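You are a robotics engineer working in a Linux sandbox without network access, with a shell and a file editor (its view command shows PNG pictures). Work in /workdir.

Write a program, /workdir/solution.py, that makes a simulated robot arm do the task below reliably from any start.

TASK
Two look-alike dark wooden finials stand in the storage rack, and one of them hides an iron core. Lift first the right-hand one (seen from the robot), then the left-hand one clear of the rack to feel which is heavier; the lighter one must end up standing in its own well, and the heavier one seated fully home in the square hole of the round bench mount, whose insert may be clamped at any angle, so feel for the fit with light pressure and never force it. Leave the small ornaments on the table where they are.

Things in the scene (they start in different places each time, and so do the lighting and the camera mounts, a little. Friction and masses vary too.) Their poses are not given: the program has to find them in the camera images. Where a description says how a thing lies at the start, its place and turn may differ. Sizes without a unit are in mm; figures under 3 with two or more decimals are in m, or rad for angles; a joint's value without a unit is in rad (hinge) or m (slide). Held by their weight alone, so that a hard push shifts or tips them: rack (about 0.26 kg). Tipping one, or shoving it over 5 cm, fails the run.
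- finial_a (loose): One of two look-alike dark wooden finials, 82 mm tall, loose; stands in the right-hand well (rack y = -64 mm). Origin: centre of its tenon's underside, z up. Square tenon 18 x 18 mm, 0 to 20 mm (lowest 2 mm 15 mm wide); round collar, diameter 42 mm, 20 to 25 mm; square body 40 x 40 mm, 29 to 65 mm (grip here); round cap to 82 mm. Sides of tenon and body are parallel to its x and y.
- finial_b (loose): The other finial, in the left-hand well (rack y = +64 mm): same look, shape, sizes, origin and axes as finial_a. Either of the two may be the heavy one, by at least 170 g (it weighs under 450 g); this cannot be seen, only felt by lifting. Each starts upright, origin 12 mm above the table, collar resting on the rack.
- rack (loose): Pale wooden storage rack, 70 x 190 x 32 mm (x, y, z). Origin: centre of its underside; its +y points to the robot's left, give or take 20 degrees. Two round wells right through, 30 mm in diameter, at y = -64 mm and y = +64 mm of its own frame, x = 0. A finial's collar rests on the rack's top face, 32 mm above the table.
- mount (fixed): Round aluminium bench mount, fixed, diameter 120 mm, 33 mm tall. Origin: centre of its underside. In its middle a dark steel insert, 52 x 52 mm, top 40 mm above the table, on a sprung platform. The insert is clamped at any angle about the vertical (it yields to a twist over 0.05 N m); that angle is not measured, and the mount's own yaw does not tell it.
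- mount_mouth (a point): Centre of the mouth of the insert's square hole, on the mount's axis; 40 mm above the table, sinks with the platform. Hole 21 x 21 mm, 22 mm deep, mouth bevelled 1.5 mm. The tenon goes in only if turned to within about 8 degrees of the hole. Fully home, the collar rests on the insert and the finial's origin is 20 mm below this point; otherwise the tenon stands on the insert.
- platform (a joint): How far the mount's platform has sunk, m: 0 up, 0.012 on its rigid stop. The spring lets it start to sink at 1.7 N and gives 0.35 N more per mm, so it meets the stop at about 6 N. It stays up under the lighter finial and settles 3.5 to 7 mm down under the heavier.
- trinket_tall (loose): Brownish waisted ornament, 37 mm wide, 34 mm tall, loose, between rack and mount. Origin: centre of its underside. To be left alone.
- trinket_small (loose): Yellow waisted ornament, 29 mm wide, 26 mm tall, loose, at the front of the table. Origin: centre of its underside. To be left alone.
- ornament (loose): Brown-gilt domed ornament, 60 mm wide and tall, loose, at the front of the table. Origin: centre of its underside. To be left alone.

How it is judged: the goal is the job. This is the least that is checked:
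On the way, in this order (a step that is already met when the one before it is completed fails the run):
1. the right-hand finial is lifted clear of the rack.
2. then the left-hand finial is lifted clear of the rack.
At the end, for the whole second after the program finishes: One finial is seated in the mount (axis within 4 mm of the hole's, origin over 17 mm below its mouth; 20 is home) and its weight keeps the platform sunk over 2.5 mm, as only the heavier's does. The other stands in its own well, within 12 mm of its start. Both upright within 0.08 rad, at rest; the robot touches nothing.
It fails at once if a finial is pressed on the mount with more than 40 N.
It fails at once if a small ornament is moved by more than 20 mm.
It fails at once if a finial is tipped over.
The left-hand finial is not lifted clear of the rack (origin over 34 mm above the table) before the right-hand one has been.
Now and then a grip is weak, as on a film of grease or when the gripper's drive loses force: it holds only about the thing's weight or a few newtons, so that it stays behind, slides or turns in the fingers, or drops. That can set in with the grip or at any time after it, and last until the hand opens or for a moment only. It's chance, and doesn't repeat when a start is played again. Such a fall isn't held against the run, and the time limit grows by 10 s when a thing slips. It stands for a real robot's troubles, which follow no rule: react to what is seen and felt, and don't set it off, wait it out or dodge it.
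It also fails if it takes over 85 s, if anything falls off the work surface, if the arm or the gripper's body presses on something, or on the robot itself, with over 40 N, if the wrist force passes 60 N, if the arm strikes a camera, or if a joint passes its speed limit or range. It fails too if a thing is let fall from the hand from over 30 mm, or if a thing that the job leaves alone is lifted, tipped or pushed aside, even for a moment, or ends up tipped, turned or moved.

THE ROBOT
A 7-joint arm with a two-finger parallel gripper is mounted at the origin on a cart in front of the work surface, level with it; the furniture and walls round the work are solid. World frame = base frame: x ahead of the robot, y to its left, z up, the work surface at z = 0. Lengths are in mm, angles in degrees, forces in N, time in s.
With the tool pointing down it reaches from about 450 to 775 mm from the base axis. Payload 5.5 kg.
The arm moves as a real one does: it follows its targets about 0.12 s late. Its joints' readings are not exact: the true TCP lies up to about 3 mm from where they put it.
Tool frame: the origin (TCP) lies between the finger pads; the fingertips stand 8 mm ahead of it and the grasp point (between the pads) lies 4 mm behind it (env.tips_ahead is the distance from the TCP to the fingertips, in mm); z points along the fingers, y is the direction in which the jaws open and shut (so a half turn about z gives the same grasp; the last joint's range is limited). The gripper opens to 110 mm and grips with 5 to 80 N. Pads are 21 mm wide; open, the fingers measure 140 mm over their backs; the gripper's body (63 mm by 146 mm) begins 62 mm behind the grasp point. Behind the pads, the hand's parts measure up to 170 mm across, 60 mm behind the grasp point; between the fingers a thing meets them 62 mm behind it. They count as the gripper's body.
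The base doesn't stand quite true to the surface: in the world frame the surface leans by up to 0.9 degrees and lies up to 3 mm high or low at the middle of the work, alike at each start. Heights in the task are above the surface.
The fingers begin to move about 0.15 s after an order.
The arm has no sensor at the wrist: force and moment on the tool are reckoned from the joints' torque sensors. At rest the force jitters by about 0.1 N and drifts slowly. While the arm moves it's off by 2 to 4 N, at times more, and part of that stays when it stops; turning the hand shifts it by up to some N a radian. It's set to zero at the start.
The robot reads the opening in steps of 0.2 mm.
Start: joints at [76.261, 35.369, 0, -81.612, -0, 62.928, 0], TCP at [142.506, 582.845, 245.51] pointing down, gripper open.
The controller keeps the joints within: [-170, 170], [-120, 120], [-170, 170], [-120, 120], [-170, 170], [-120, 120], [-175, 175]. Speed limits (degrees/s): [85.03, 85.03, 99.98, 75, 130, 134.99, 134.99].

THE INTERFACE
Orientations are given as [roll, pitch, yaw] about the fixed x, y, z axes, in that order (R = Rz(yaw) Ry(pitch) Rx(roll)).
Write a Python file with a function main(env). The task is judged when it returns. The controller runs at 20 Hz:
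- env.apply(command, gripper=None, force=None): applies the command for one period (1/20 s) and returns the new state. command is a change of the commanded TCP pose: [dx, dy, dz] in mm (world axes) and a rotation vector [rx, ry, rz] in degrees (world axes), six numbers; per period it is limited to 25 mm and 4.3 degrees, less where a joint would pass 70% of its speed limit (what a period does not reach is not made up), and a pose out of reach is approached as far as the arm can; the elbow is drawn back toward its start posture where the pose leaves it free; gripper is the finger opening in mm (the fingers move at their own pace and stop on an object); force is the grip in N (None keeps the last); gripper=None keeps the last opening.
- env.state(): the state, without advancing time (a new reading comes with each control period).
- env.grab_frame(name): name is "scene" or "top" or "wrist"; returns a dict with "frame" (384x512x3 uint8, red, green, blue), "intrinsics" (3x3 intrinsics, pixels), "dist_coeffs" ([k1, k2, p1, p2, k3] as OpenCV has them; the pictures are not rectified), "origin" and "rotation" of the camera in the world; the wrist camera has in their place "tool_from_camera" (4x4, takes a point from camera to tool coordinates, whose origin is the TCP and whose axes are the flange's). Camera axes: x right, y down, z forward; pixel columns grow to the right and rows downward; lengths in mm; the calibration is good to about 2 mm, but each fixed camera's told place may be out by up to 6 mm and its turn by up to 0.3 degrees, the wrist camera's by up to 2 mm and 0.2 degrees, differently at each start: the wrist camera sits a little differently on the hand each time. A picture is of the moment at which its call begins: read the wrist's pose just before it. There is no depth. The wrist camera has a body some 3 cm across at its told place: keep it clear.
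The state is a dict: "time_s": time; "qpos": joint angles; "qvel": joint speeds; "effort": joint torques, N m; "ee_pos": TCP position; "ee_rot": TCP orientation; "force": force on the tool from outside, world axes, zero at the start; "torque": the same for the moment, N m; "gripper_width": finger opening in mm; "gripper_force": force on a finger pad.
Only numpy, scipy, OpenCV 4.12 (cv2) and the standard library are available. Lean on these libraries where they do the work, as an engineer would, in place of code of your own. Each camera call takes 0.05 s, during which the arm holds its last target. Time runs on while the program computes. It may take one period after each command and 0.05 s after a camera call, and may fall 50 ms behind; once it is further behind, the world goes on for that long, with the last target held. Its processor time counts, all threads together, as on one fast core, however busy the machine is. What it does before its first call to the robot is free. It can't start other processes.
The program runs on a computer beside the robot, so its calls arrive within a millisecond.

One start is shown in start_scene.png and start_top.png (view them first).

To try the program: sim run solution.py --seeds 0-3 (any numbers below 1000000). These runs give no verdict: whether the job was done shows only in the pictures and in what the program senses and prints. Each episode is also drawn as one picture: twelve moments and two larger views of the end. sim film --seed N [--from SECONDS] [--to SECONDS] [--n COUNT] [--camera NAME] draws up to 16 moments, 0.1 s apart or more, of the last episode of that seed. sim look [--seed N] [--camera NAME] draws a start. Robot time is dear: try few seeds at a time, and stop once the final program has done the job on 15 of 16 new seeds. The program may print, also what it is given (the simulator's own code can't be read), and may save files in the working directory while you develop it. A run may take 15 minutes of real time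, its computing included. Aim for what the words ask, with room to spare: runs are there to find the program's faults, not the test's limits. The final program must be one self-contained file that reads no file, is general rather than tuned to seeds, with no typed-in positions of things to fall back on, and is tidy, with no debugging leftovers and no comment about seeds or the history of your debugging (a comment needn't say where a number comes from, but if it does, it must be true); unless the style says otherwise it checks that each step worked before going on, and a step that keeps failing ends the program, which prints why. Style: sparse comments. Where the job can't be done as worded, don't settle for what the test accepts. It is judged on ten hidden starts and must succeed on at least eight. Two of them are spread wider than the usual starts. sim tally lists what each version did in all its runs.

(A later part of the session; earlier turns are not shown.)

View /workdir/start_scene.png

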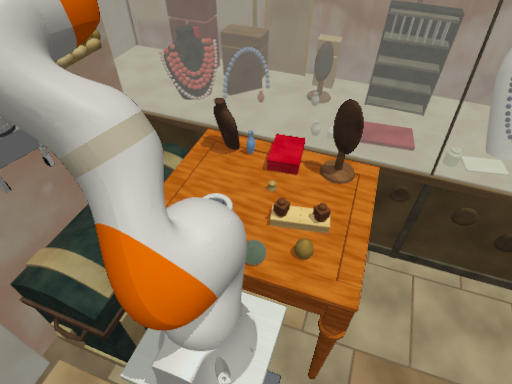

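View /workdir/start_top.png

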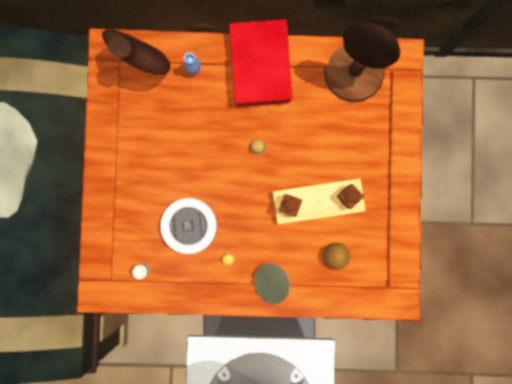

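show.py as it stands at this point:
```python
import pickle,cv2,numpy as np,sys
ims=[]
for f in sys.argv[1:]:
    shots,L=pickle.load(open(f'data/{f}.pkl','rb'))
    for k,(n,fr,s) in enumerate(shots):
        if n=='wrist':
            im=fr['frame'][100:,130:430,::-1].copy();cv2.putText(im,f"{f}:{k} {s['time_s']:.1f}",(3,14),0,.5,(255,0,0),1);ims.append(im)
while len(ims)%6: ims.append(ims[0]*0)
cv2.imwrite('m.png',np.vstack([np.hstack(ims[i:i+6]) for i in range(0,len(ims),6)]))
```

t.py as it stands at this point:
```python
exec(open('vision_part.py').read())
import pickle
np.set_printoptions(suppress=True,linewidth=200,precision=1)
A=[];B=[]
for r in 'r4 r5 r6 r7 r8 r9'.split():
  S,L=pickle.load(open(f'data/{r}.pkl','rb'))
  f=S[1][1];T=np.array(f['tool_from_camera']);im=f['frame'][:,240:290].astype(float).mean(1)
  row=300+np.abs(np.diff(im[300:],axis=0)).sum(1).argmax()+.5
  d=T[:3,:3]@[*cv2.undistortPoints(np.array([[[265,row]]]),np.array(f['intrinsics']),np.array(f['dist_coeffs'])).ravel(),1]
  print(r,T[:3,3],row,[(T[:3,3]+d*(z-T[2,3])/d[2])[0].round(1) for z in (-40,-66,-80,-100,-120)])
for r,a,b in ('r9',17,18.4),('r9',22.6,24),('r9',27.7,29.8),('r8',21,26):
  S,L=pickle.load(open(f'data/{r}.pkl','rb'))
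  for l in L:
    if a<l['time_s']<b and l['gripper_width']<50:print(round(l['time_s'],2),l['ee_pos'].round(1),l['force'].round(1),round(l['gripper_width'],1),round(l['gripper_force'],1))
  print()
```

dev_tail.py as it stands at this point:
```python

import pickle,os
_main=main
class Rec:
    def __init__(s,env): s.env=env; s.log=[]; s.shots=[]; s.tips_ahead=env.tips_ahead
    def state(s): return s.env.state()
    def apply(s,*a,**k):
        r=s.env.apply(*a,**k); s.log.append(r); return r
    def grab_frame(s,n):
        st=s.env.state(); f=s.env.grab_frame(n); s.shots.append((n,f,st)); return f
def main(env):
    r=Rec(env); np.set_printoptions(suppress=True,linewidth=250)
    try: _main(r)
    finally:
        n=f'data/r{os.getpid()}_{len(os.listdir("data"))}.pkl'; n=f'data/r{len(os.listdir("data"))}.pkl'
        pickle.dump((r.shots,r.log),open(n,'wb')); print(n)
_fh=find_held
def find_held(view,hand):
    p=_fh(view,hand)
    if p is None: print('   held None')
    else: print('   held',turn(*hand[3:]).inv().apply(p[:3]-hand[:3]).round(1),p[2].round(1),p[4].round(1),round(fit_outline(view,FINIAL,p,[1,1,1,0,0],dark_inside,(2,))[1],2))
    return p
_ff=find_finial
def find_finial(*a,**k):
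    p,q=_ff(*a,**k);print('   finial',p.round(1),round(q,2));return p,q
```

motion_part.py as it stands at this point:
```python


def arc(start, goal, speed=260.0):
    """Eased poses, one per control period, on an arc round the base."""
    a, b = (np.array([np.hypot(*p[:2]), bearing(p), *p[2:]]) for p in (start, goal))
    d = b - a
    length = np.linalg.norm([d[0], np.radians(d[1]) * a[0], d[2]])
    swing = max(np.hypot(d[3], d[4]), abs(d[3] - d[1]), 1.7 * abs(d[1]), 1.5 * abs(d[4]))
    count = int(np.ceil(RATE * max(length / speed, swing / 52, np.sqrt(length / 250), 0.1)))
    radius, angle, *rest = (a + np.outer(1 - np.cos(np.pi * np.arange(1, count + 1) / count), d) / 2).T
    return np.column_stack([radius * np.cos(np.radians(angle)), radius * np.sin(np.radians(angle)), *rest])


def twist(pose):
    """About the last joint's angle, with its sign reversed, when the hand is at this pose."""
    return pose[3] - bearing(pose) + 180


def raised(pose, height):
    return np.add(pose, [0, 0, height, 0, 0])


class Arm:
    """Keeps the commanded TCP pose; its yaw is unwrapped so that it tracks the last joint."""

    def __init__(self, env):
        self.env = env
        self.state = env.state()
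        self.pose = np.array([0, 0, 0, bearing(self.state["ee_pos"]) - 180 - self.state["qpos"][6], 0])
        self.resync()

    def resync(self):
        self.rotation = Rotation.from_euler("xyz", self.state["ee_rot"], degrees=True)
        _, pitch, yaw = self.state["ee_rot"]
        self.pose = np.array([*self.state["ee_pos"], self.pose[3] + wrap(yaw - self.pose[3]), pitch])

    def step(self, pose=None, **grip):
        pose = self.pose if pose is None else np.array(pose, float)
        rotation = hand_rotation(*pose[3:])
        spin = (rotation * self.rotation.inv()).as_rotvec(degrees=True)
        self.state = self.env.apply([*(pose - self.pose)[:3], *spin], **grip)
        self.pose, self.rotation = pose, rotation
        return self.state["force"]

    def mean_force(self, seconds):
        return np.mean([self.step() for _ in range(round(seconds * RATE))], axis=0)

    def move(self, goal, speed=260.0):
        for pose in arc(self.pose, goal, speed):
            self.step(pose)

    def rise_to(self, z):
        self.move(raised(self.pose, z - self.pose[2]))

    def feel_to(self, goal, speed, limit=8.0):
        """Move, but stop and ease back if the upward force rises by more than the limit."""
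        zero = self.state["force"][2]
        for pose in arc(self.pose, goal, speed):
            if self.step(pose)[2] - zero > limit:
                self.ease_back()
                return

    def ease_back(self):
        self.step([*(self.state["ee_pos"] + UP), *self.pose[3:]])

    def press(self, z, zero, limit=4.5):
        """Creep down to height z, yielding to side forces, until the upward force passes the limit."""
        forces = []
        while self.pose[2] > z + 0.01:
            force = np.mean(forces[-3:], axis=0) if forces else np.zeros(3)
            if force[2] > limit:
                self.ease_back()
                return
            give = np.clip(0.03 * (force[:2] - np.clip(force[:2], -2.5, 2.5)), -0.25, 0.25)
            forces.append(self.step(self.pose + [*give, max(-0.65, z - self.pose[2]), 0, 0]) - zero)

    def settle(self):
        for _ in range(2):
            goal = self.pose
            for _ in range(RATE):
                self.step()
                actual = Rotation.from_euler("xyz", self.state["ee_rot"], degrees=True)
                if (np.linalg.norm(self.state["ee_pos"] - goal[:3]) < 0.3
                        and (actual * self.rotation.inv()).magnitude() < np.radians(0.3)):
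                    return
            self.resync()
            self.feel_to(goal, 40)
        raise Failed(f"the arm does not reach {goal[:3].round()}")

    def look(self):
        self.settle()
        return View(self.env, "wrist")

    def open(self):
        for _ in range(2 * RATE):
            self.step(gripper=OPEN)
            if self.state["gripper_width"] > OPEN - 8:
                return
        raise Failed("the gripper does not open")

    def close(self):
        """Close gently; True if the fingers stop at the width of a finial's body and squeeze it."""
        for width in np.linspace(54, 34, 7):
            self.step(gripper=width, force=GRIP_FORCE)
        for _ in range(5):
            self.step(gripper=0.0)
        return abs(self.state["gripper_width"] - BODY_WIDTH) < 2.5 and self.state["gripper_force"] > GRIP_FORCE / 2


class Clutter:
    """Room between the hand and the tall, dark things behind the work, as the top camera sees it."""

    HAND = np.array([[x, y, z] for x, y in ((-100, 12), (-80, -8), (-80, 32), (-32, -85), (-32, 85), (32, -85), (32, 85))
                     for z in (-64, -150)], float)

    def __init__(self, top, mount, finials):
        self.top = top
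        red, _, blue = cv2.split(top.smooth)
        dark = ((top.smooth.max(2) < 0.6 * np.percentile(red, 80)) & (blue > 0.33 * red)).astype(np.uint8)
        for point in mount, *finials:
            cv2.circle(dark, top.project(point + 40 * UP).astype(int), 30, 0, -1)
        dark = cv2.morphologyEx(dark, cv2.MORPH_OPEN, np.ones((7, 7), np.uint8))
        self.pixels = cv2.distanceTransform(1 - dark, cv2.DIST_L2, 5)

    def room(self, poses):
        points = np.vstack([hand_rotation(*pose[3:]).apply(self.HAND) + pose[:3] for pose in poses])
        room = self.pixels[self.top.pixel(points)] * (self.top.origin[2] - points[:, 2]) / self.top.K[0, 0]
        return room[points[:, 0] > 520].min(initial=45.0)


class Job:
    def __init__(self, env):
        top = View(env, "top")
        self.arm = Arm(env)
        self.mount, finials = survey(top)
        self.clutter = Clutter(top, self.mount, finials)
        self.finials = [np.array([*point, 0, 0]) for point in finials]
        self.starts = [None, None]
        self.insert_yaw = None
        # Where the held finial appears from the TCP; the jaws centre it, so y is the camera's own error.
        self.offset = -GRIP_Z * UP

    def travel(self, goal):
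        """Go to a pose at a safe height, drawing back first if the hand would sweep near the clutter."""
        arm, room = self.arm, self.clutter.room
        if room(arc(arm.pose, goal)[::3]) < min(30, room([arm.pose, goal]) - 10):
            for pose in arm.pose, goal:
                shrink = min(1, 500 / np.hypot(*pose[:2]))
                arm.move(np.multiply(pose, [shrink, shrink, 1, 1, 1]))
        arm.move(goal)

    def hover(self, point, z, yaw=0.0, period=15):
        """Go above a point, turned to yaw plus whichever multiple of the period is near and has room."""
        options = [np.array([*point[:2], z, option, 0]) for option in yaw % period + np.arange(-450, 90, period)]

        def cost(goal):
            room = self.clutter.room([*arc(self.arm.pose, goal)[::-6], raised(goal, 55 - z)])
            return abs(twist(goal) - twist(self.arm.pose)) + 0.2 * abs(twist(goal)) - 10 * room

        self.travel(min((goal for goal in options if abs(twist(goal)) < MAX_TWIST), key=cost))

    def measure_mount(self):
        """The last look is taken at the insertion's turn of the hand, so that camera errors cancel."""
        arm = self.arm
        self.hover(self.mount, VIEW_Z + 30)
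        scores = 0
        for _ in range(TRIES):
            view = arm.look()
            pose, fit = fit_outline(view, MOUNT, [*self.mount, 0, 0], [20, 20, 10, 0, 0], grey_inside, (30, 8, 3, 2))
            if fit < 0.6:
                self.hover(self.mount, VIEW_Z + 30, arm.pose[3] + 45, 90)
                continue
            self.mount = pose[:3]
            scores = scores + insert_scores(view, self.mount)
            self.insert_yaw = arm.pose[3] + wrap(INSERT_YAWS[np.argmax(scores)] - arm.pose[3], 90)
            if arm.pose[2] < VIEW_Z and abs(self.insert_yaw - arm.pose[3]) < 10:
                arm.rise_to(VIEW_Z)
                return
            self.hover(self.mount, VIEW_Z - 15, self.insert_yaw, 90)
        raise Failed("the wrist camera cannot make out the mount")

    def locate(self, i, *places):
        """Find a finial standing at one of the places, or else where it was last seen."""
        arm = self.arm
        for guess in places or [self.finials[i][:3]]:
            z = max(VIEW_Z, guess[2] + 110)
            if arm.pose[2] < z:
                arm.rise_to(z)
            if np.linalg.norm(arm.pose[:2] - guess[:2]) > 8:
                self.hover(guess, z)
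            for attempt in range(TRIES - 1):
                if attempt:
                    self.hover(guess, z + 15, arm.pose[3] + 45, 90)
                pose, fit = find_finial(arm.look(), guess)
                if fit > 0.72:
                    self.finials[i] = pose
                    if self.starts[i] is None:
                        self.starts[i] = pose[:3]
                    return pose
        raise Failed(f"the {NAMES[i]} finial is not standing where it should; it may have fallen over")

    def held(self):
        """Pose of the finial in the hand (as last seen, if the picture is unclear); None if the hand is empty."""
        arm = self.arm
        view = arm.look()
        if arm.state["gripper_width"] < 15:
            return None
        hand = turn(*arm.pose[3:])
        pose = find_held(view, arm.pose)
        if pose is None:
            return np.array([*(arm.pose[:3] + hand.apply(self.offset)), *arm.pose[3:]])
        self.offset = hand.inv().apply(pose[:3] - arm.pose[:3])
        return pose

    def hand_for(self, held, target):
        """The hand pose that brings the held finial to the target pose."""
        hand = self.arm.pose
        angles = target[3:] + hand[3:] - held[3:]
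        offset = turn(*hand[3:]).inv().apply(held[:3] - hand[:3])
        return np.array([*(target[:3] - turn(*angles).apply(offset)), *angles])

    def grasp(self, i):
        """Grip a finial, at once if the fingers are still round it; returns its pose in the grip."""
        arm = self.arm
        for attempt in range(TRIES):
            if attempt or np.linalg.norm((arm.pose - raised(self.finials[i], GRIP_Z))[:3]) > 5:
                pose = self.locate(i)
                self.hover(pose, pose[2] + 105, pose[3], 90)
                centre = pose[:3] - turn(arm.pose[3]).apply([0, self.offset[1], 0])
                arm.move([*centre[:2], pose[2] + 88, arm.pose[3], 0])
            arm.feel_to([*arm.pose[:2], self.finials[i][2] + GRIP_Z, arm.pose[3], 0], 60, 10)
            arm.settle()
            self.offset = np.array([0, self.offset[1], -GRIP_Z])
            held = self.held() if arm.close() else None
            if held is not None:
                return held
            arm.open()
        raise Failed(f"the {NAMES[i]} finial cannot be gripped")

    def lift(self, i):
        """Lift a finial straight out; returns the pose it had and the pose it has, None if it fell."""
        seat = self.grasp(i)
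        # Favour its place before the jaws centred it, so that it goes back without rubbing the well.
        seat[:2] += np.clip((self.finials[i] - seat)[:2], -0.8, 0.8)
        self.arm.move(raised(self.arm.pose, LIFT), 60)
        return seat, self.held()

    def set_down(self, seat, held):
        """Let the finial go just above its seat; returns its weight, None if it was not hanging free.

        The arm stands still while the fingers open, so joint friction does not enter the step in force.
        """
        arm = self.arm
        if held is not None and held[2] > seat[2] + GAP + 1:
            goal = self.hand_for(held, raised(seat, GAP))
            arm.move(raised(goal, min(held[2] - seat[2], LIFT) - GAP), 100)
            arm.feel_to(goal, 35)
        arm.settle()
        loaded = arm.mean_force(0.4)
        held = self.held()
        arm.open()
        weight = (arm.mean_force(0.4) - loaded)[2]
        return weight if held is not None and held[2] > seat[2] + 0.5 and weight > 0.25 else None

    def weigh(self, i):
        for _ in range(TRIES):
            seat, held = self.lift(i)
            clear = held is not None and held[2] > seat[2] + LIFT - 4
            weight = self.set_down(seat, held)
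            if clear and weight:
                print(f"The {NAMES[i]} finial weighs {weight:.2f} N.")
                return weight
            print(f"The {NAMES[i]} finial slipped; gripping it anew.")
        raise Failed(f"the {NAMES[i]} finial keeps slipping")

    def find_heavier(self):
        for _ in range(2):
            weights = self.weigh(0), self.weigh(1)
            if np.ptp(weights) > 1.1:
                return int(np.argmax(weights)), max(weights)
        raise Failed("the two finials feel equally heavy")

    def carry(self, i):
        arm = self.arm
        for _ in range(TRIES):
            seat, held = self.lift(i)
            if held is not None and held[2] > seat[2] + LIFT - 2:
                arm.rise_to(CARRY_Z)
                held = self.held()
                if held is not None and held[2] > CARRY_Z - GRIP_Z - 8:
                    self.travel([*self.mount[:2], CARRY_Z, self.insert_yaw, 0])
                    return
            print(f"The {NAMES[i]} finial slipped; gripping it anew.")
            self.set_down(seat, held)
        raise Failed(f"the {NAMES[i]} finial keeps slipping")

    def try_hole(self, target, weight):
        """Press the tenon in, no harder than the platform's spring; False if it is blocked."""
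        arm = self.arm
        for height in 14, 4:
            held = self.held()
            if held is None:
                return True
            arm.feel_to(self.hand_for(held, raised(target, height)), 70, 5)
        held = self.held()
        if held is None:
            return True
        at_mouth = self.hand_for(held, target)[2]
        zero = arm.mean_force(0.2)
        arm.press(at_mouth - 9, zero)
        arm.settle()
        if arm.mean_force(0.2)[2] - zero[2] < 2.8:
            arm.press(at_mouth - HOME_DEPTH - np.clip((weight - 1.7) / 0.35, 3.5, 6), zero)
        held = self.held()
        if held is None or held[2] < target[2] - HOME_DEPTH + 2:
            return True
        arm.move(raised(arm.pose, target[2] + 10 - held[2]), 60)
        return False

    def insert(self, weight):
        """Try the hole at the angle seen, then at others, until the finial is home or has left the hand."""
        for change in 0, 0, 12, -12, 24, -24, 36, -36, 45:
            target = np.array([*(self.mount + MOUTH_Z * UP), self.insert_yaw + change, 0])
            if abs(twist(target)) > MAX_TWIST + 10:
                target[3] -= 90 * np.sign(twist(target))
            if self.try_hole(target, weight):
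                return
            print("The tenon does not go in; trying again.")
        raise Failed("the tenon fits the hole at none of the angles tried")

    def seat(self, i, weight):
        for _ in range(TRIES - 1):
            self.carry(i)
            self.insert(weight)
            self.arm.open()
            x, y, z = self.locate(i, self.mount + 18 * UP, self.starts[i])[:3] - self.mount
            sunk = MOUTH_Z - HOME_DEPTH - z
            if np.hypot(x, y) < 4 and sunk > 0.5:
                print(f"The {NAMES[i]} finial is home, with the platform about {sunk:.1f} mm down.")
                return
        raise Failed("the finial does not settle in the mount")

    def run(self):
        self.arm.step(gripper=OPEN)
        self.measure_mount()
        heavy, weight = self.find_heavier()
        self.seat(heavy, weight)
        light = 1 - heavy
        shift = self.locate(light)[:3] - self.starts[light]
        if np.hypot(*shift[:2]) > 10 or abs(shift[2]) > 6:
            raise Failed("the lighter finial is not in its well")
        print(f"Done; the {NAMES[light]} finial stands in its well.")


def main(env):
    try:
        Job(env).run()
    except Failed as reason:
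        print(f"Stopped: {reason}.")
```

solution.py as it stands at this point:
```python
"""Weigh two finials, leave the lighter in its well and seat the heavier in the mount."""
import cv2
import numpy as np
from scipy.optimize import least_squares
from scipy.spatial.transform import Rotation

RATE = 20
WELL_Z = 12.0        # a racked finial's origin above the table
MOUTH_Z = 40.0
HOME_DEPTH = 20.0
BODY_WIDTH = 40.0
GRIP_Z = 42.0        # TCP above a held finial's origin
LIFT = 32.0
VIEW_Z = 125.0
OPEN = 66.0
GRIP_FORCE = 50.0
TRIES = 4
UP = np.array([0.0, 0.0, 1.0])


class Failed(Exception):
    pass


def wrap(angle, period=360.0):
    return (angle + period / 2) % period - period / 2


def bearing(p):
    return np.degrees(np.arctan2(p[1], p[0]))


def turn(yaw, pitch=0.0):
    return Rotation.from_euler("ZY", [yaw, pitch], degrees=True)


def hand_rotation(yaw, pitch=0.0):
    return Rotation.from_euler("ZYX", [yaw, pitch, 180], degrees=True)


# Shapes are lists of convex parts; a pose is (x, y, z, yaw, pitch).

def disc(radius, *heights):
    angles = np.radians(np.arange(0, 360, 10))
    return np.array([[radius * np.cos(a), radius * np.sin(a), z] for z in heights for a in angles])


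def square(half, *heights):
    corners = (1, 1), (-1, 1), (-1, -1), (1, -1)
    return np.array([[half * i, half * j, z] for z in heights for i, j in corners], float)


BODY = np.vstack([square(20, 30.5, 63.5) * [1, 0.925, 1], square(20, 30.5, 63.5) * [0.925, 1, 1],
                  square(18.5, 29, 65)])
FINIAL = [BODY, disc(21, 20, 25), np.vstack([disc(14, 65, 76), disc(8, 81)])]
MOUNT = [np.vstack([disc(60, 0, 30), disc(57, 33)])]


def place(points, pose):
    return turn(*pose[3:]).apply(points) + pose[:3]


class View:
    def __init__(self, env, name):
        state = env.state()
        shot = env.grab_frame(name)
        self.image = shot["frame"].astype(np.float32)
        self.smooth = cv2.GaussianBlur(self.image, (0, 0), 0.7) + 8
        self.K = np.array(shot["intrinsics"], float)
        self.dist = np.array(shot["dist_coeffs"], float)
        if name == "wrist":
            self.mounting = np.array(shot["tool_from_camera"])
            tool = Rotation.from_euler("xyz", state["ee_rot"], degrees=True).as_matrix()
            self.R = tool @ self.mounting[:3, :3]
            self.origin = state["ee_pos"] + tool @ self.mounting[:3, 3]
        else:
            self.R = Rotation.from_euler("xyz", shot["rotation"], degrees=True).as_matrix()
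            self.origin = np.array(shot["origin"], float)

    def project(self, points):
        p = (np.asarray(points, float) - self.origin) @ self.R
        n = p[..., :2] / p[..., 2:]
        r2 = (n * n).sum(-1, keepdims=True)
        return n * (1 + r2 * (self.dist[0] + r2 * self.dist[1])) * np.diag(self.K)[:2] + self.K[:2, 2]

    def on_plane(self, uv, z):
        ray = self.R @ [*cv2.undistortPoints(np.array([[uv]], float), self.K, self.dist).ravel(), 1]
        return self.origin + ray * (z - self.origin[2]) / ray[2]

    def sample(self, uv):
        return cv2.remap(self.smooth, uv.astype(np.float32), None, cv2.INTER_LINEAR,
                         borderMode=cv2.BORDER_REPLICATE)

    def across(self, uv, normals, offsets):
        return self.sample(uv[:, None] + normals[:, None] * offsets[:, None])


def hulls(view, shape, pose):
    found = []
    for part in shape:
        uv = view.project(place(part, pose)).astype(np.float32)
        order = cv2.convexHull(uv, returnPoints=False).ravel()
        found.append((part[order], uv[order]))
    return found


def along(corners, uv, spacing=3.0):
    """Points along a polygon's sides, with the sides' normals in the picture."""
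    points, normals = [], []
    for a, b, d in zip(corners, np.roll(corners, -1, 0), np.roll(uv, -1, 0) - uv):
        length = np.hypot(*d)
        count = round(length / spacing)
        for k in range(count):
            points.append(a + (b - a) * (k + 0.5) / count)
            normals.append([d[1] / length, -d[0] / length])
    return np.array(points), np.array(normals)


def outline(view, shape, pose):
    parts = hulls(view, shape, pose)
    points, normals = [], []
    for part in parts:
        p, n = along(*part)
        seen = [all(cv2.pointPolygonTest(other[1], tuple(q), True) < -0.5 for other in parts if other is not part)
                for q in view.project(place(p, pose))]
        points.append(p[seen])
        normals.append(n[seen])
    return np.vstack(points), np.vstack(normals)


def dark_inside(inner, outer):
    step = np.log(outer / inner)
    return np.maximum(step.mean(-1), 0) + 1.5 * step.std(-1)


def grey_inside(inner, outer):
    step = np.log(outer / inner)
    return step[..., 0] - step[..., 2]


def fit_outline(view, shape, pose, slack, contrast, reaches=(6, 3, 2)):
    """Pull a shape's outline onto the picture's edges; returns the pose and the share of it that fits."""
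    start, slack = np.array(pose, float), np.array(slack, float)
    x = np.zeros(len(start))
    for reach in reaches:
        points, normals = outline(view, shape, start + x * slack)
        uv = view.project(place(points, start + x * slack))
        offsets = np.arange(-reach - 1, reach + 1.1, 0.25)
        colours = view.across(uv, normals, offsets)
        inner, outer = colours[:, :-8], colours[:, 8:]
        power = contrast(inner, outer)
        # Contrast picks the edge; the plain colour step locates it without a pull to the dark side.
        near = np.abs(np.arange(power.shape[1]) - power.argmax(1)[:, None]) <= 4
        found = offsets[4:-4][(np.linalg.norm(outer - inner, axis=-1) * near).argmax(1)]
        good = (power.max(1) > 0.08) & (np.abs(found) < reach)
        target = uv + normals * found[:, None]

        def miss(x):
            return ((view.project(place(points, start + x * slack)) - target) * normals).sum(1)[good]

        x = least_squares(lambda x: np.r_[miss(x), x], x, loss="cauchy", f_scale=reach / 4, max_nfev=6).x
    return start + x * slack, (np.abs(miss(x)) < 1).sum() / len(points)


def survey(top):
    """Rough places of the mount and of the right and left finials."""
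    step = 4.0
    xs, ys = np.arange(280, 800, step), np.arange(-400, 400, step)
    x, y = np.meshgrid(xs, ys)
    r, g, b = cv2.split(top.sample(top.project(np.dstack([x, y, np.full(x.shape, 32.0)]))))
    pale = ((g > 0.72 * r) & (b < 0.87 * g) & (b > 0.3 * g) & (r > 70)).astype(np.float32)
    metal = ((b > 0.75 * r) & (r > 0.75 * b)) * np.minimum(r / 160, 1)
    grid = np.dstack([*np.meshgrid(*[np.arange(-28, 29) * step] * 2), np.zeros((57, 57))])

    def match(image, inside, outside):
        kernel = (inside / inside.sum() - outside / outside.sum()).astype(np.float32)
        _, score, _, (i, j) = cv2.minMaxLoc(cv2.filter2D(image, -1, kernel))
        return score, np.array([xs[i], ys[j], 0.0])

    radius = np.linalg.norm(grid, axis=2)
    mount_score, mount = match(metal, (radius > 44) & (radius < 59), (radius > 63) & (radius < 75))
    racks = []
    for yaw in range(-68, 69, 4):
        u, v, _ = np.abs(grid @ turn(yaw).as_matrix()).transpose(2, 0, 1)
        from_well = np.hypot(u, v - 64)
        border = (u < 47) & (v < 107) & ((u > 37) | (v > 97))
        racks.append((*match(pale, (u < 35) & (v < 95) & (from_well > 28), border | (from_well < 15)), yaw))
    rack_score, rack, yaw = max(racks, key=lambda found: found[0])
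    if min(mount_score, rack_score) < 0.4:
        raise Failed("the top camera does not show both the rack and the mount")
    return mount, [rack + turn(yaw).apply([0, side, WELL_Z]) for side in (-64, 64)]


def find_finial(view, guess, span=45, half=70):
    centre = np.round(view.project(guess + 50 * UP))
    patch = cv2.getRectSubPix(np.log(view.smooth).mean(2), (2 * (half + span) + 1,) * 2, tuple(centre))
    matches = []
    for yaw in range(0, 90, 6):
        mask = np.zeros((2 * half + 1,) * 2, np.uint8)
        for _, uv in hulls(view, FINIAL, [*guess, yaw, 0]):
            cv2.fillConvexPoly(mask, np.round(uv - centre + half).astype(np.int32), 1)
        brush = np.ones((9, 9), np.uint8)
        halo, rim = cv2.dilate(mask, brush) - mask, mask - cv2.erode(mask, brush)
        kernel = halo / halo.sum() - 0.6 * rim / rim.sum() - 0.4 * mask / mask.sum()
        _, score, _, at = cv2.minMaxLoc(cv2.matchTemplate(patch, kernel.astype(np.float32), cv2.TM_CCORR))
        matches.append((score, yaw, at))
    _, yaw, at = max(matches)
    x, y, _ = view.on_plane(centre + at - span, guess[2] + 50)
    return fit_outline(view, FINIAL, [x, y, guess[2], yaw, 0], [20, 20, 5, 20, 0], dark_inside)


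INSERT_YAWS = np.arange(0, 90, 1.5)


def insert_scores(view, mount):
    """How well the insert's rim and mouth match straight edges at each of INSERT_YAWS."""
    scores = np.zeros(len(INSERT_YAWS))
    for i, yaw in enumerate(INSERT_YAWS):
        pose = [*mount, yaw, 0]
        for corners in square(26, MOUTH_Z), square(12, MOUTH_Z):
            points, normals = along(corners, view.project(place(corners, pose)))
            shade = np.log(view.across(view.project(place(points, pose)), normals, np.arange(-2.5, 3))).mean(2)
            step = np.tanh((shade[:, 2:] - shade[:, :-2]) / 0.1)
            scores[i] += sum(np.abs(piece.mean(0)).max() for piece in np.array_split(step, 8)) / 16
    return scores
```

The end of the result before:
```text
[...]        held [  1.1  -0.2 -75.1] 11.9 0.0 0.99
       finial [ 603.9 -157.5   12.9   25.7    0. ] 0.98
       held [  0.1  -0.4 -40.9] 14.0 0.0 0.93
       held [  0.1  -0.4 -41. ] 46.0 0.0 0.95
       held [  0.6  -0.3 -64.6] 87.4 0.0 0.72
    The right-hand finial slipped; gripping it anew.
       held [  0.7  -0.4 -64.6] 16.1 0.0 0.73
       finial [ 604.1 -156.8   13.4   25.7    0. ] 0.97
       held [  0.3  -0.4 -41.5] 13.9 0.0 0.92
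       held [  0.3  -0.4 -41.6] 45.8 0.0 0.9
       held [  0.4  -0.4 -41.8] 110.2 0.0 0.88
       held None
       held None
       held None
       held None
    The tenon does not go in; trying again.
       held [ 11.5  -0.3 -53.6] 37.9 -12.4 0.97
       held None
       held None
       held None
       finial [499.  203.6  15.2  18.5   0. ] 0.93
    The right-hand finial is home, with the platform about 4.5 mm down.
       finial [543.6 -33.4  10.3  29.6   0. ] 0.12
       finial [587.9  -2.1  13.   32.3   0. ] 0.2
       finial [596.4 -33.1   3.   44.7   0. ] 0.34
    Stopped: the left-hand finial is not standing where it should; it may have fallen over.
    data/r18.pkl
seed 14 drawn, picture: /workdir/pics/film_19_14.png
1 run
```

```bash
cd /workdir; python3 show.py r18; python3 -c "
import pickle,numpy as np
np.set_printoptions(suppress=True,linewidth=200)
S,L=pickle.load(open('data/r18.pkl','rb'))
t0=[s['time_s'] for n,f,s in S if s['ee_pos'][2]>150 and s['gripper_width']<45][1]
for l in [l for l in L if l['time_s']>t0][:50]: print(round(l['time_s'],2),l['ee_pos'].round(1),l['force'].round(1),round(l['gripper_width'],1),round(l['gripper_force'],1))
"
```

View /workdir/m.png

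```text
39.13 [ 604.1 -157.1  151.8] [-1.2 -0.2 -4.9] 39.9 14.0
39.18 [ 604.1 -157.2  151.9] [-1.3 -0.2 -4.8] 39.9 14.0
39.23 [ 604.1 -157.1  151.9] [-1.2 -0.5 -4.9] 39.9 14.0
39.28 [ 604.2 -156.7  151.9] [-0.7 -1.4 -1.1] 40.7 0.0
39.33 [ 604.2 -155.4  151.8] [-1.1 -2.6 -3.8] 39.9 14.0
39.38 [ 604.3 -152.5  151.8] [-0.8 -2.2 -4.4] 39.9 14.0
39.43 [ 604.4 -147.8  151.8] [-0.6 -0.3 -3.6] 39.9 14.0
39.48 [ 604.6 -141.3  151.8] [ 0.1 -0.9 -4.9] 39.9 14.0
39.53 [ 604.8 -133.   151.8] [ 1.2 -2.6 -3.3] 39.9 14.0
39.58 [ 604.8 -123.1  151.8] [ 0.9 -2.5 -4.6] 39.9 14.0
39.63 [ 604.5 -111.5  151.8] [ 0.2 -2.3 -4.8] 39.9 14.0
39.68 [604.  -98.4 151.8] [ 1.1 -1.3 -3.8] 39.9 14.0
39.73 [603.2 -84.1 151.8] [-0.1 -1.7 -4.8] 39.9 14.0
39.78 [601.8 -68.7 151.8] [ 0.6  0.3 -4.4] 39.9 14.0
39.83 [600.  -52.3 151.8] [ 0.6 -0.7 -3.7] 39.9 14.0
39.88 [597.5 -35.1 151.8] [ 0.6 -5.   8.6] 39.9 14.0
39.93 [594.9 -17.7 152.3] [ 5.7 -3.2 13.8] 39.9 14.0
39.98 [591.3   0.4 152.5] [ 1.1 -0.5 12.7] 39.9 14.0
40.03 [586.7  18.8 152.3] [-1.   0.6 -3.8] 39.9 14.0
40.08 [581.5  36.9 152. ] [ 0.9  0.9 -3.5] 39.9 14.0
40.13 [575.9  54.7 151.9] [ 1.3  0.9 -4.8] 39.9 14.0
40.18 [569.8  72.1 151.9] [ 0.8  1.9 -3.9] 39.9 14.0
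40.23 [563.4  88.8 151.9] [-0.   0.4 -3.7] 39.9 14.0
40.28 [556.7 104.8 151.9] [ 1.   1.6 -2.5] 39.9 14.0
40.33 [549.9 119.8 151.9] [-0.4  0.8 -4.1] 39.9 14.0
40.38 [543.  133.8 151.9] [-0.3  0.6 -4.1] 39.9 14.0
40.43 [536.2 146.7 151.9] [ 0.7  2.  -3.3] 39.9 14.0
40.48 [529.6 158.4 151.9] [-1.1  1.9 -4.9] 39.9 14.0
40.53 [523.4 168.8 151.9] [-0.2  2.4 -3.9] 39.9 14.0
40.58 [517.8 177.9 151.9] [-0.2  1.  -3. ] 39.9 14.0
40.63 [512.7 185.7 151.9] [-0.5  1.7 -3.7] 39.9 14.0
40.68 [508.5 192.1 151.9] [-0.5  1.5 -3.3] 39.9 14.0
40.73 [505.  197.1 151.9] [ 0.5  2.  -4.2] 39.9 14.0
40.78 [502.4 200.7 151.9] [-0.8  2.4 -4.5] 39.9 14.0
40.83 [500.8 203.  151.9] [ 0.4  1.9 -4.6] 39.9 14.0
40.88 [500.  204.1 151.9] [ 1.   2.  -3.7] 39.9 14.0
40.93 [499.6 204.6 151.9] [ 1.2  1.1 -3.8] 39.9 14.0
40.98 [499.5 204.7 151.9] [ 1.1  1.2 -3.8] 39.9 14.0
41.53 [499.4 204.8 151.9] [ 1.3  1.2 -4.2] 39.9 14.0
41.58 [499.5 204.8 151.7] [ 1.3  1.4 -3.3] 39.9 14.0
41.63 [499.5 204.8 151. ] [ 1.6  0.8 -2.4] 39.9 14.0
41.68 [499.5 204.9 149.6] [ 0.5  0.1 -2.5] 39.9 14.0
41.73 [499.5 204.9 147.4] [ 0.3  0.  -3.3] 39.9 14.0
41.78 [499.5 204.9 144.4] [-0.1  0.9 -1.8] 39.9 14.0
41.83 [499.6 205.  140.7] [ 0.7  0.7 -2.5] 39.9 14.0
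41.88 [499.6 205.  136.4] [ 0.1 -0.2 -3. ] 39.9 14.0
41.93 [499.6 205.1 131.7] [ 0.2  0.2 -3.4] 39.9 14.0
41.98 [499.6 205.1 126.8] [ 0.   1.2 -3.7] 39.9 14.0
42.03 [499.6 205.1 121.7] [ 0.9  0.8 -3.4] 39.9 14.0
42.08 [499.6 205.2 116.7] [ 0.1  1.2 -3.5] 39.9 14.0
```

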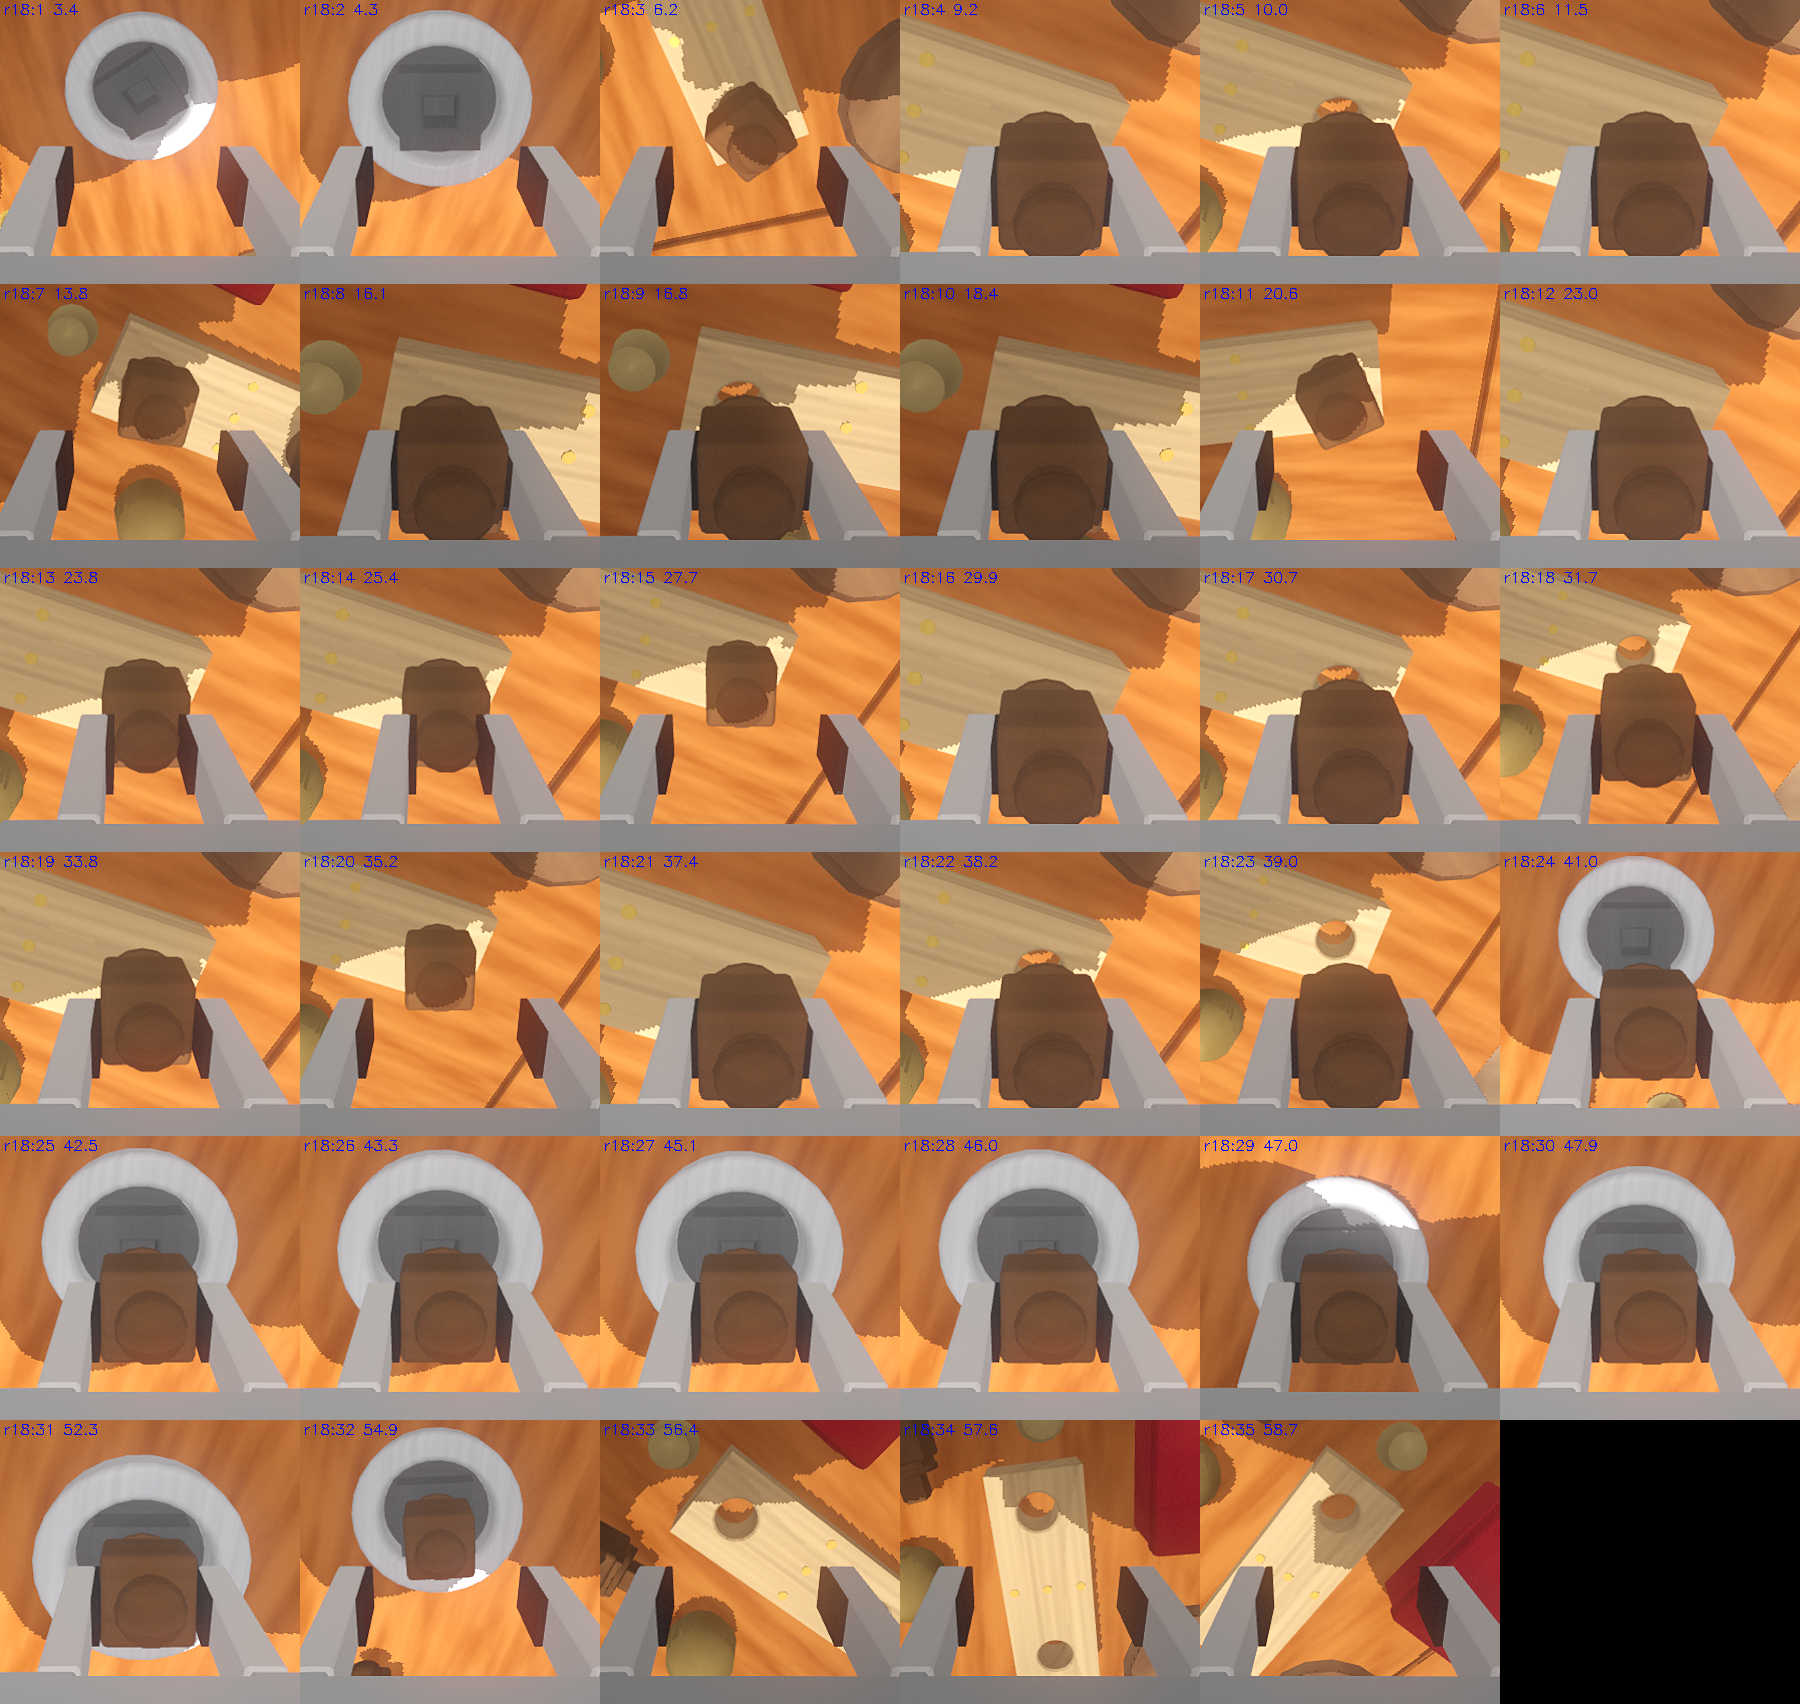

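```bash
cd /workdir; python3 - <<'E'
def rep(s,a,b):
    assert s.count(a)==1,(a,s.count(a)); return s.replace(a,b)
def sect(s,a,b,new):
    return s[:s.index(a)]+new+s[s.index(b):]
s=open('vision_part.py').read()
s=rep(s,"CARRY_Z = 152.0","CARRY_Z = 176.0      # a finial that slides to the fingertips still clears the other one")
s=sect(s,"def find_held","def insert_scores",'''def find_held(view, hand):
    """Pose of the finial between the fingers, which may have slid or tilted; None if it is not made out."""
    best, best_score = None, 0.62
    for tilt, slid in product((0, -10, 10, -20, 20), (0, 6, 12, 18, 24, 30, 36, -6, -12)):
        angles = hand[3], hand[4] + tilt
        guess = [*(hand[:3] - (GRIP_Z + slid) * turn(*angles).apply(UP)), *angles]
        pose, fit = fit_outline(view, FINIAL, guess, [5, 5, 5, 0, 10 if tilt else 0], dark_inside)
        score = fit - 0.1 if tilt else fit
        if score > best_score:
            best, best_score = pose, score
        if score > 0.78:
            break
    return best


''')
s=rep(s,"INSERT_YAWS =","""# Tries at the hole: shifts along its sides and a turn, from the pose in which it was seen.
HOLE_SEARCH = ([(0, 0, 0)] * 2 + [(x, y, 0) for x in (-1.7, 1.7) for y in (-1.7, 1.7)]
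               + [(0, 0, angle) for angle in (12, -12, 24, -24, 36, -36, 45)])
INSERT_YAWS =""")
open('vision_part.py','w').write(s)
s=open('motion_part.py').read()
s=rep(s,'''        self.offset = -GRIP_Z * UP
''','''        self.offset = -GRIP_Z * UP
        self.tilt = 0.0
''')
s=rep(s,'''        if pose is None:
            return np.array([*(arm.pose[:3] + hand.apply(self.offset)), *arm.pose[3:]])
        self.offset = hand.inv().apply(pose[:3] - arm.pose[:3])
        return pose
''','''        if pose is not None:
            self.offset, self.tilt = hand.inv().apply(pose[:3] - arm.pose[:3]), pose[4] - arm.pose[4]
        return arm.pose + [*hand.apply(self.offset), 0, self.tilt]
''')
s=rep(s,"self.offset = np.array([0, self.offset[1], -GRIP_Z])","self.offset, self.tilt = np.array([0, self.offset[1], -GRIP_Z]), 0.0")
s=rep(s,'''            arm.feel_to(self.hand_for(held, raised(target, height)), 70, 5)
''','''            if height == 4 or held[2] > target[2] + height:
                arm.feel_to(self.hand_for(held, raised(target, height)), 70, 5)
''')
s=sect(s,"    def try_hole","        at_mouth =",'''    def try_hole(self, target, weight):
        """Press the tenon in, no harder than the platform's spring; False if it is blocked."""
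        arm = self.arm
        held = self.held()
        for height in 14, 4:
            if held is not None and (height == 4 or held[2] > target[2] + height):
                arm.feel_to(self.hand_for(held, raised(target, height)), 70, 5)
                held = self.held()
        if held is None:
            return True
''')
s=rep(s,"target[2] + 10 - held[2]), 60)","target[2] + 6 - held[2]), 60)")
s=rep(s,'''at the angle seen, then at others, until''','''as it was seen, then near that, until''')
s=rep(s,'''        for change in 0, 0, 12, -12, 24, -24, 36, -36, 45:
            target = np.array([*(self.mount + MOUTH_Z * UP), self.insert_yaw + change, 0])
''','''        for x, y, angle in HOLE_SEARCH:
            mouth = self.mount + turn(self.insert_yaw).apply([x, y, MOUTH_Z])
            target = np.array([*mouth, self.insert_yaw + angle, 0])
''')
s=rep(s,"at none of the angles tried","in none of the poses tried")
open('motion_part.py','w').write(s)
E
cat > t.py <<'E'
exec(open('vision_part.py').read())
import pickle,time
np.set_printoptions(precision=1,suppress=True)
class E:
    def __init__(s,f,st): s.f,s.s=f,st
    def state(s): return s.s
    def grab_frame(s,n): return s.f
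for r in range(4,19):
  for k,(n,f,s) in enumerate(pickle.load(open(f'data/r{r}.pkl','rb'))[0]):
    if s['gripper_width']<45:
        v=View(E(f,s),'wrist');h=np.array([*s['ee_pos'],s['ee_rot'][2],s['ee_rot'][1]]);t=time.time()
        p=find_held(v,h);t=time.time()-t
        if p is None: print(r,k,None);continue
        o=turn(*h[3:]).inv().apply(p[:3]-h[:3])
        if t>.15 or abs(o[2]+41)>2 or abs(o[0])>1.5: print(r,k,o,(p[4]-h[4]).round(1),round(t,2))
E
OMP_NUM_THREADS=1 python3 t.py
for f in fb fc; do n=$(grep -n '^_mm=\|^_tr=' $f.py | cut -d: -f1); tail -n +$n $f.py > ${f}_tail.py; cat vision_part.py motion_part.py dev_tail.py ${f}_tail.py > $f.py; done; sim run fb.py --seeds 13; sim run fc.py --seeds 14
```

```text
5 13 [  1.3  -0.2 -39.2] 0.0 0.24
7 16 [ -0.4  -0.4 -38.9] 0.0 0.03
8 13 [  0.5  -0.8 -64.2] -1.1 0.46
8 14 [  0.2  -0.7 -65.4] 0.0 0.15
9 9 [ -0.   -0.8 -73.3] 0.0 0.15
9 10 [ -0.1  -0.8 -73.4] 0.0 0.15
9 16 [  0.4  -0.8 -45.8] 0.0 0.03
9 17 [  0.3  -0.8 -45.8] 0.0 0.03
9 18 [  0.3  -0.9 -50.4] 0.0 0.03
9 19 [  0.1  -0.9 -50. ] 0.0 0.03
12 15 [ -0.1  -0.2 -40.3] 0.0 0.25
15 9 [  0.   -1.9 -73.9] 0.0 0.19
15 10 [  0.   -1.9 -74.2] 0.0 0.18
17 5 [  0.3   0.1 -74. ] 0.0 0.15
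17 6 [  0.4   0.2 -74.7] 0.0 0.15
17 13 [  1.1   0.4 -50.1] 0.0 0.06
17 14 [  1.2   0.5 -50.2] 0.0 0.07
18 13 [  1.   -0.3 -74.5] 0.0 0.12
18 14 [  1.2  -0.3 -75.2] 0.0 0.12
18 18 [  1.5  -0.4 -61.9] -2.6 0.42
18 19 [  0.6  -0.3 -64.5] 0.0 0.16
18 24 [ 11.1  -0.4 -54.2] -11.6 0.38
18 25 [ 11.   -0.4 -54. ] -11.6 0.37
18 26 [ 11.   -0.3 -54. ] -11.7 0.36
18 27 [ 11.6  -0.4 -53.4] -12.5 0.33
18 28 [ 11.7  -0.3 -53.8] -12.3 0.34
18 29 [ 11.6  -0.5 -52.6] -12.9 0.33
18 30 [ 11.7  -0.4 -53.6] -12.5 0.33
18 31 [ 12.4  -0.4 -53.3] -13.0 0.36
seed 13: ran (62.26 s, 0.46 s of it while the program computed)
  peaks (forces smoothed over 0.04 s; joint_speed as a share of its limit): {'wrist_N': 6.26, 'joint_speed': 0.54}
  printed:
       finial [ 502.8 -136.9   12.2    3.7    0. ] 0.98
       held [  0.2   0.2 -40.9] 13.2 0.0 0.95
       held [  0.1   0.1 -41. ] 45.2 0.0 0.97
       held [  0.2   0.1 -40.9] 15.3 0.0 0.95
    The right-hand finial weighs 3.34 N.
       finial [483.4 -10.2  12.5  67.8   0. ] 0.97
       held [  0.5   0.3 -41.6] 12.9 0.0 0.95
       held [  0.4   0.3 -41.9] 44.6 0.0 0.93
       held [  0.4   0.2 -41.6] 15.1 0.0 0.93
    The left-hand finial weighs 1.13 N.
       finial [ 503.2 -137.1   12.     3.5    0. ] 0.99
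       held [  0.5   0.1 -40.7] 13.3 0.0 1.0
       held [  0.5   0.1 -40.9] 45.2 0.0 0.91
       held [  0.5   0.1 -40.9] 135.1 0.0 0.97
       held [  0.7   0.2 -40.9] 135.1 0.0 0.97
       held [  0.7   0.1 -40.7] 55.2 0.0 0.98
       held [  0.7   0.1 -40.5] 45.2 0.0 0.97
       F [ 3.6  3.6 -2.1] [ 598.5  156.7   85.7 -166.5    0. ]
       F [1.5 2.3 1.3] [ 598.5  156.7   77.7 -166.5    0. ]
       held [  0.5   0.2 -40.6] 37.1 0.0 0.91
    The tenon does not go in; trying again.
       held [  0.5   0.1 -40.9] 46.7 0.0 0.91
       held [  0.5   0.2 -40.4] 45.4 0.0 0.97
       F [ 4.2  2.2 -5.2] [ 598.3  156.7   85.9 -166.5    0. ]
       F [ 3.2  2.5 -1. ] [ 598.3  156.6   81.  -166.5    0. ]
       held [  0.5   0.2 -40.7] 40.3 0.0 0.98
    The tenon does not go in; trying again.
       held [  0.5   0.1 -40.8] 46.9 0.0 0.86
       held [  0.7   0.2 -40.7] 45.1 0.0 0.98
       F [ 3.7  1.5 -3.3] [ 599.6  158.7   85.8 -166.5    0. ]
       F [4.4 3.  0.8] [ 599.6  158.7   79.1 -166.5    0. ]
       held [  0.5   0.1 -40.7] 38.4 0.0 0.95
    The tenon does not go in; trying again.
       held [  0.5   0.1 -40.9] 46.8 0.0 0.95
       held [  0.7  -0.  -40.8] 45.2 0.0 0.84
       F [ 3.1  3.1 -4.1] [ 600.4  155.4   85.9 -166.5    0. ]
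       F [ 1.9  3.9 -0.3] [ 600.4  155.4   78.5 -166.5    0. ]
       held [  0.5   0.1 -40.7] 37.8 0.0 0.95
    The tenon does not go in; trying again.
       held [  0.6   0.1 -41. ] 46.7 0.0 0.95
       held [  0.4   0.3 -40.8] 45.1 0.0 0.95
       F [ 4.2  2.8 -3.2] [ 596.4  157.9   85.9 -166.5    0. ]
       F [ 2.   3.9 -2.6] [ 596.4  157.9   72.8 -166.5    0. ]
       held [  0.5  -0.  -40.5] 16.6 0.0 1.0
       finial [596.  157.8  15.9  13.3   0. ] 0.99
    The right-hand finial is home, with the platform about 5.1 mm down.
       finial [596.  157.8  16.1  13.3   0. ] 0.99
       held [  0.3   0.1 -40.9] 17.1 0.0 0.88
       held [  0.4   0.2 -41.2] 48.9 0.0 0.86
       held [  0.4   0.1 -41.2] 134.8 0.0 0.91
       held [  0.4   0.1 -41.1] 134.9 0.0 0.92
       held [  0.5   0.1 -41. ] 55.1 0.0 0.86
       held [  0.4   0.1 -40.7] 45.2 0.0 0.9
       F [ 4.6  2.6 -2.9] [ 598.3  156.7   85.9 -166.5    0. ]
       F [3.2 1.5 0. ] [ 598.3  156.7   77.9 -166.5    0. ]
       held [  0.3   0.2 -40.9] 37.0 0.0 0.88
    The tenon does not go in; trying again.
       held [  0.3   0.1 -41.2] 46.7 0.0 0.92
       held [  0.3   0.2 -40.7] 45.5 0.0 0.86
       F [ 3.6  1.6 -2.2] [ 598.1  156.7   86.2 -166.5    0. ]
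       F [2.  3.8 1.8] [ 598.1  156.7   72.7 -166.5    0. ]
       held [  0.3   0.  -40.9] 31.8 0.0 0.91
    The tenon does not go in; trying again.
       held [  0.4   0.2 -41.2] 46.6 0.0 0.93
       held [  0.5   0.2 -41. ] 45.2 0.0 0.92
       F [ 2.9  3.2 -3.7] [ 599.4  158.7   86.2 -166.5    0. ]
       F [1.7 3.  0.8] [ 599.4  158.7   75.6 -166.5    0. ]
       held [  0.3   0.2 -40.9] 34.7 0.0 0.9
    The tenon does not go in; trying again.
       held [  0.3   0.2 -41.2] 46.7 0.0 0.93
       held [  0.4   0.  -41. ] 45.2 0.0 0.91
       F [ 2.   3.6 -3.5] [ 600.2  155.4   86.2 -166.5    0. ]
       F [2.8 3.4 0.8] [ 600.2  155.4   76.9 -166.5    0. ]
       held [  0.3   0.2 -40.9] 36.0 0.0 0.9
    The tenon does not go in; trying again.
       held [  0.4   0.1 -41.2] 46.7 0.0 0.9
       held [  0.2   0.4 -40.9] 45.3 0.0 0.95
       F [ 4.   2.1 -3.4] [ 596.2  157.9   86.2 -166.5    0. ]
       F [ 3.5  3.9 -0.8] [ 596.2  157.9   72.9 -166.5    0. ]
       held [  0.3   0.1 -40.7] 16.5 0.0 0.9
       finial [596.1 157.8  16.2  13.5   0. ] 0.99
    The right-hand finial is home, with the platform about 4.8 mm down.
       finial [483.3  -9.8  11.9  67.8   0. ] 0.97
    Done; the left-hand finial stands in its well.
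    data/r19.pkl
seed 13 drawn, picture: /workdir/pics/film_20_13.png
1 run
seed 14: ran (50.08 s, 0.83 s of it while the program computed)
  peaks (forces smoothed over 0.04 s; joint_speed as a share of its limit): {'wrist_N': 14.44, 'joint_speed': 0.58}
  printed:
       finial [ 604.2 -158.    12.7   25.7    0. ] 0.92
       held [  0.6  -0.4 -41.2] 13.5 0.0 0.95
       held [  0.5  -0.4 -41.3] 45.4 0.0 0.93
       held [  0.6  -0.4 -41.2] 15.6 0.0 0.91
    The right-hand finial weighs 3.09 N.
       finial [587.1 -29.5  12.5  19.    0. ] 0.95
       held [  0.1  -0.4 -40.8] 13.7 0.0 0.85
       held [ -0.   -0.5 -41. ] 45.6 0.0 0.83
       held [  0.1  -0.4 -40.8] 15.9 0.0 0.86
    The left-hand finial weighs 1.03 N.
       finial [ 604.4 -157.    12.9   25.6    0. ] 0.96
       held [  0.5  -0.3 -41.2] 13.7 0.0 0.89
       held [  0.9  -0.3 -74.6] 12.3 0.0 0.97
    The right-hand finial slipped; gripping it anew.
       held [  1.   -0.2 -75. ] 11.9 0.0 0.97
       finial [ 604.1 -157.8   13.    25.6    0. ] 0.98
       held [  0.3  -0.3 -41.4] 13.6 0.0 0.92
       held [  0.2  -0.4 -41.4] 45.6 0.0 0.9
       held [  0.4  -0.3 -59.7] 116.3 0.0 0.73
    The right-hand finial slipped; gripping it anew.
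       held [  0.6  -0.4 -59.8] 15.6 0.0 0.8
       finial [ 604.1 -157.2   13.2   25.4    0. ] 0.98
       held [  0.3  -0.4 -41.4] 13.8 0.0 0.92
       held [  0.4  -0.4 -41.7] 45.5 0.0 0.92
       held [  0.3  -0.4 -41.5] 134.5 0.0 0.84
       held [  1.2  -0.3 -63.4] 112.6 0.0 0.88
       held [  0.7  -0.5 -62.8] 54.3 0.0 0.82
       held [  0.5  -0.5 -62.5] 43.9 0.0 0.78
       held [  0.7  -0.4 -62.7] 15.5 0.0 0.84
       finial [499.1 205.2  15.1  17.6   0. ] 0.95
    The right-hand finial is home, with the platform about 4.5 mm down.
       finial [587.3 -30.3  12.4  19.3   0. ] 0.99
    Done; the left-hand finial stands in its well.
    data/r20.pkl
seed 14 drawn, picture: /workdir/pics/film_21_14.png
1 run
```

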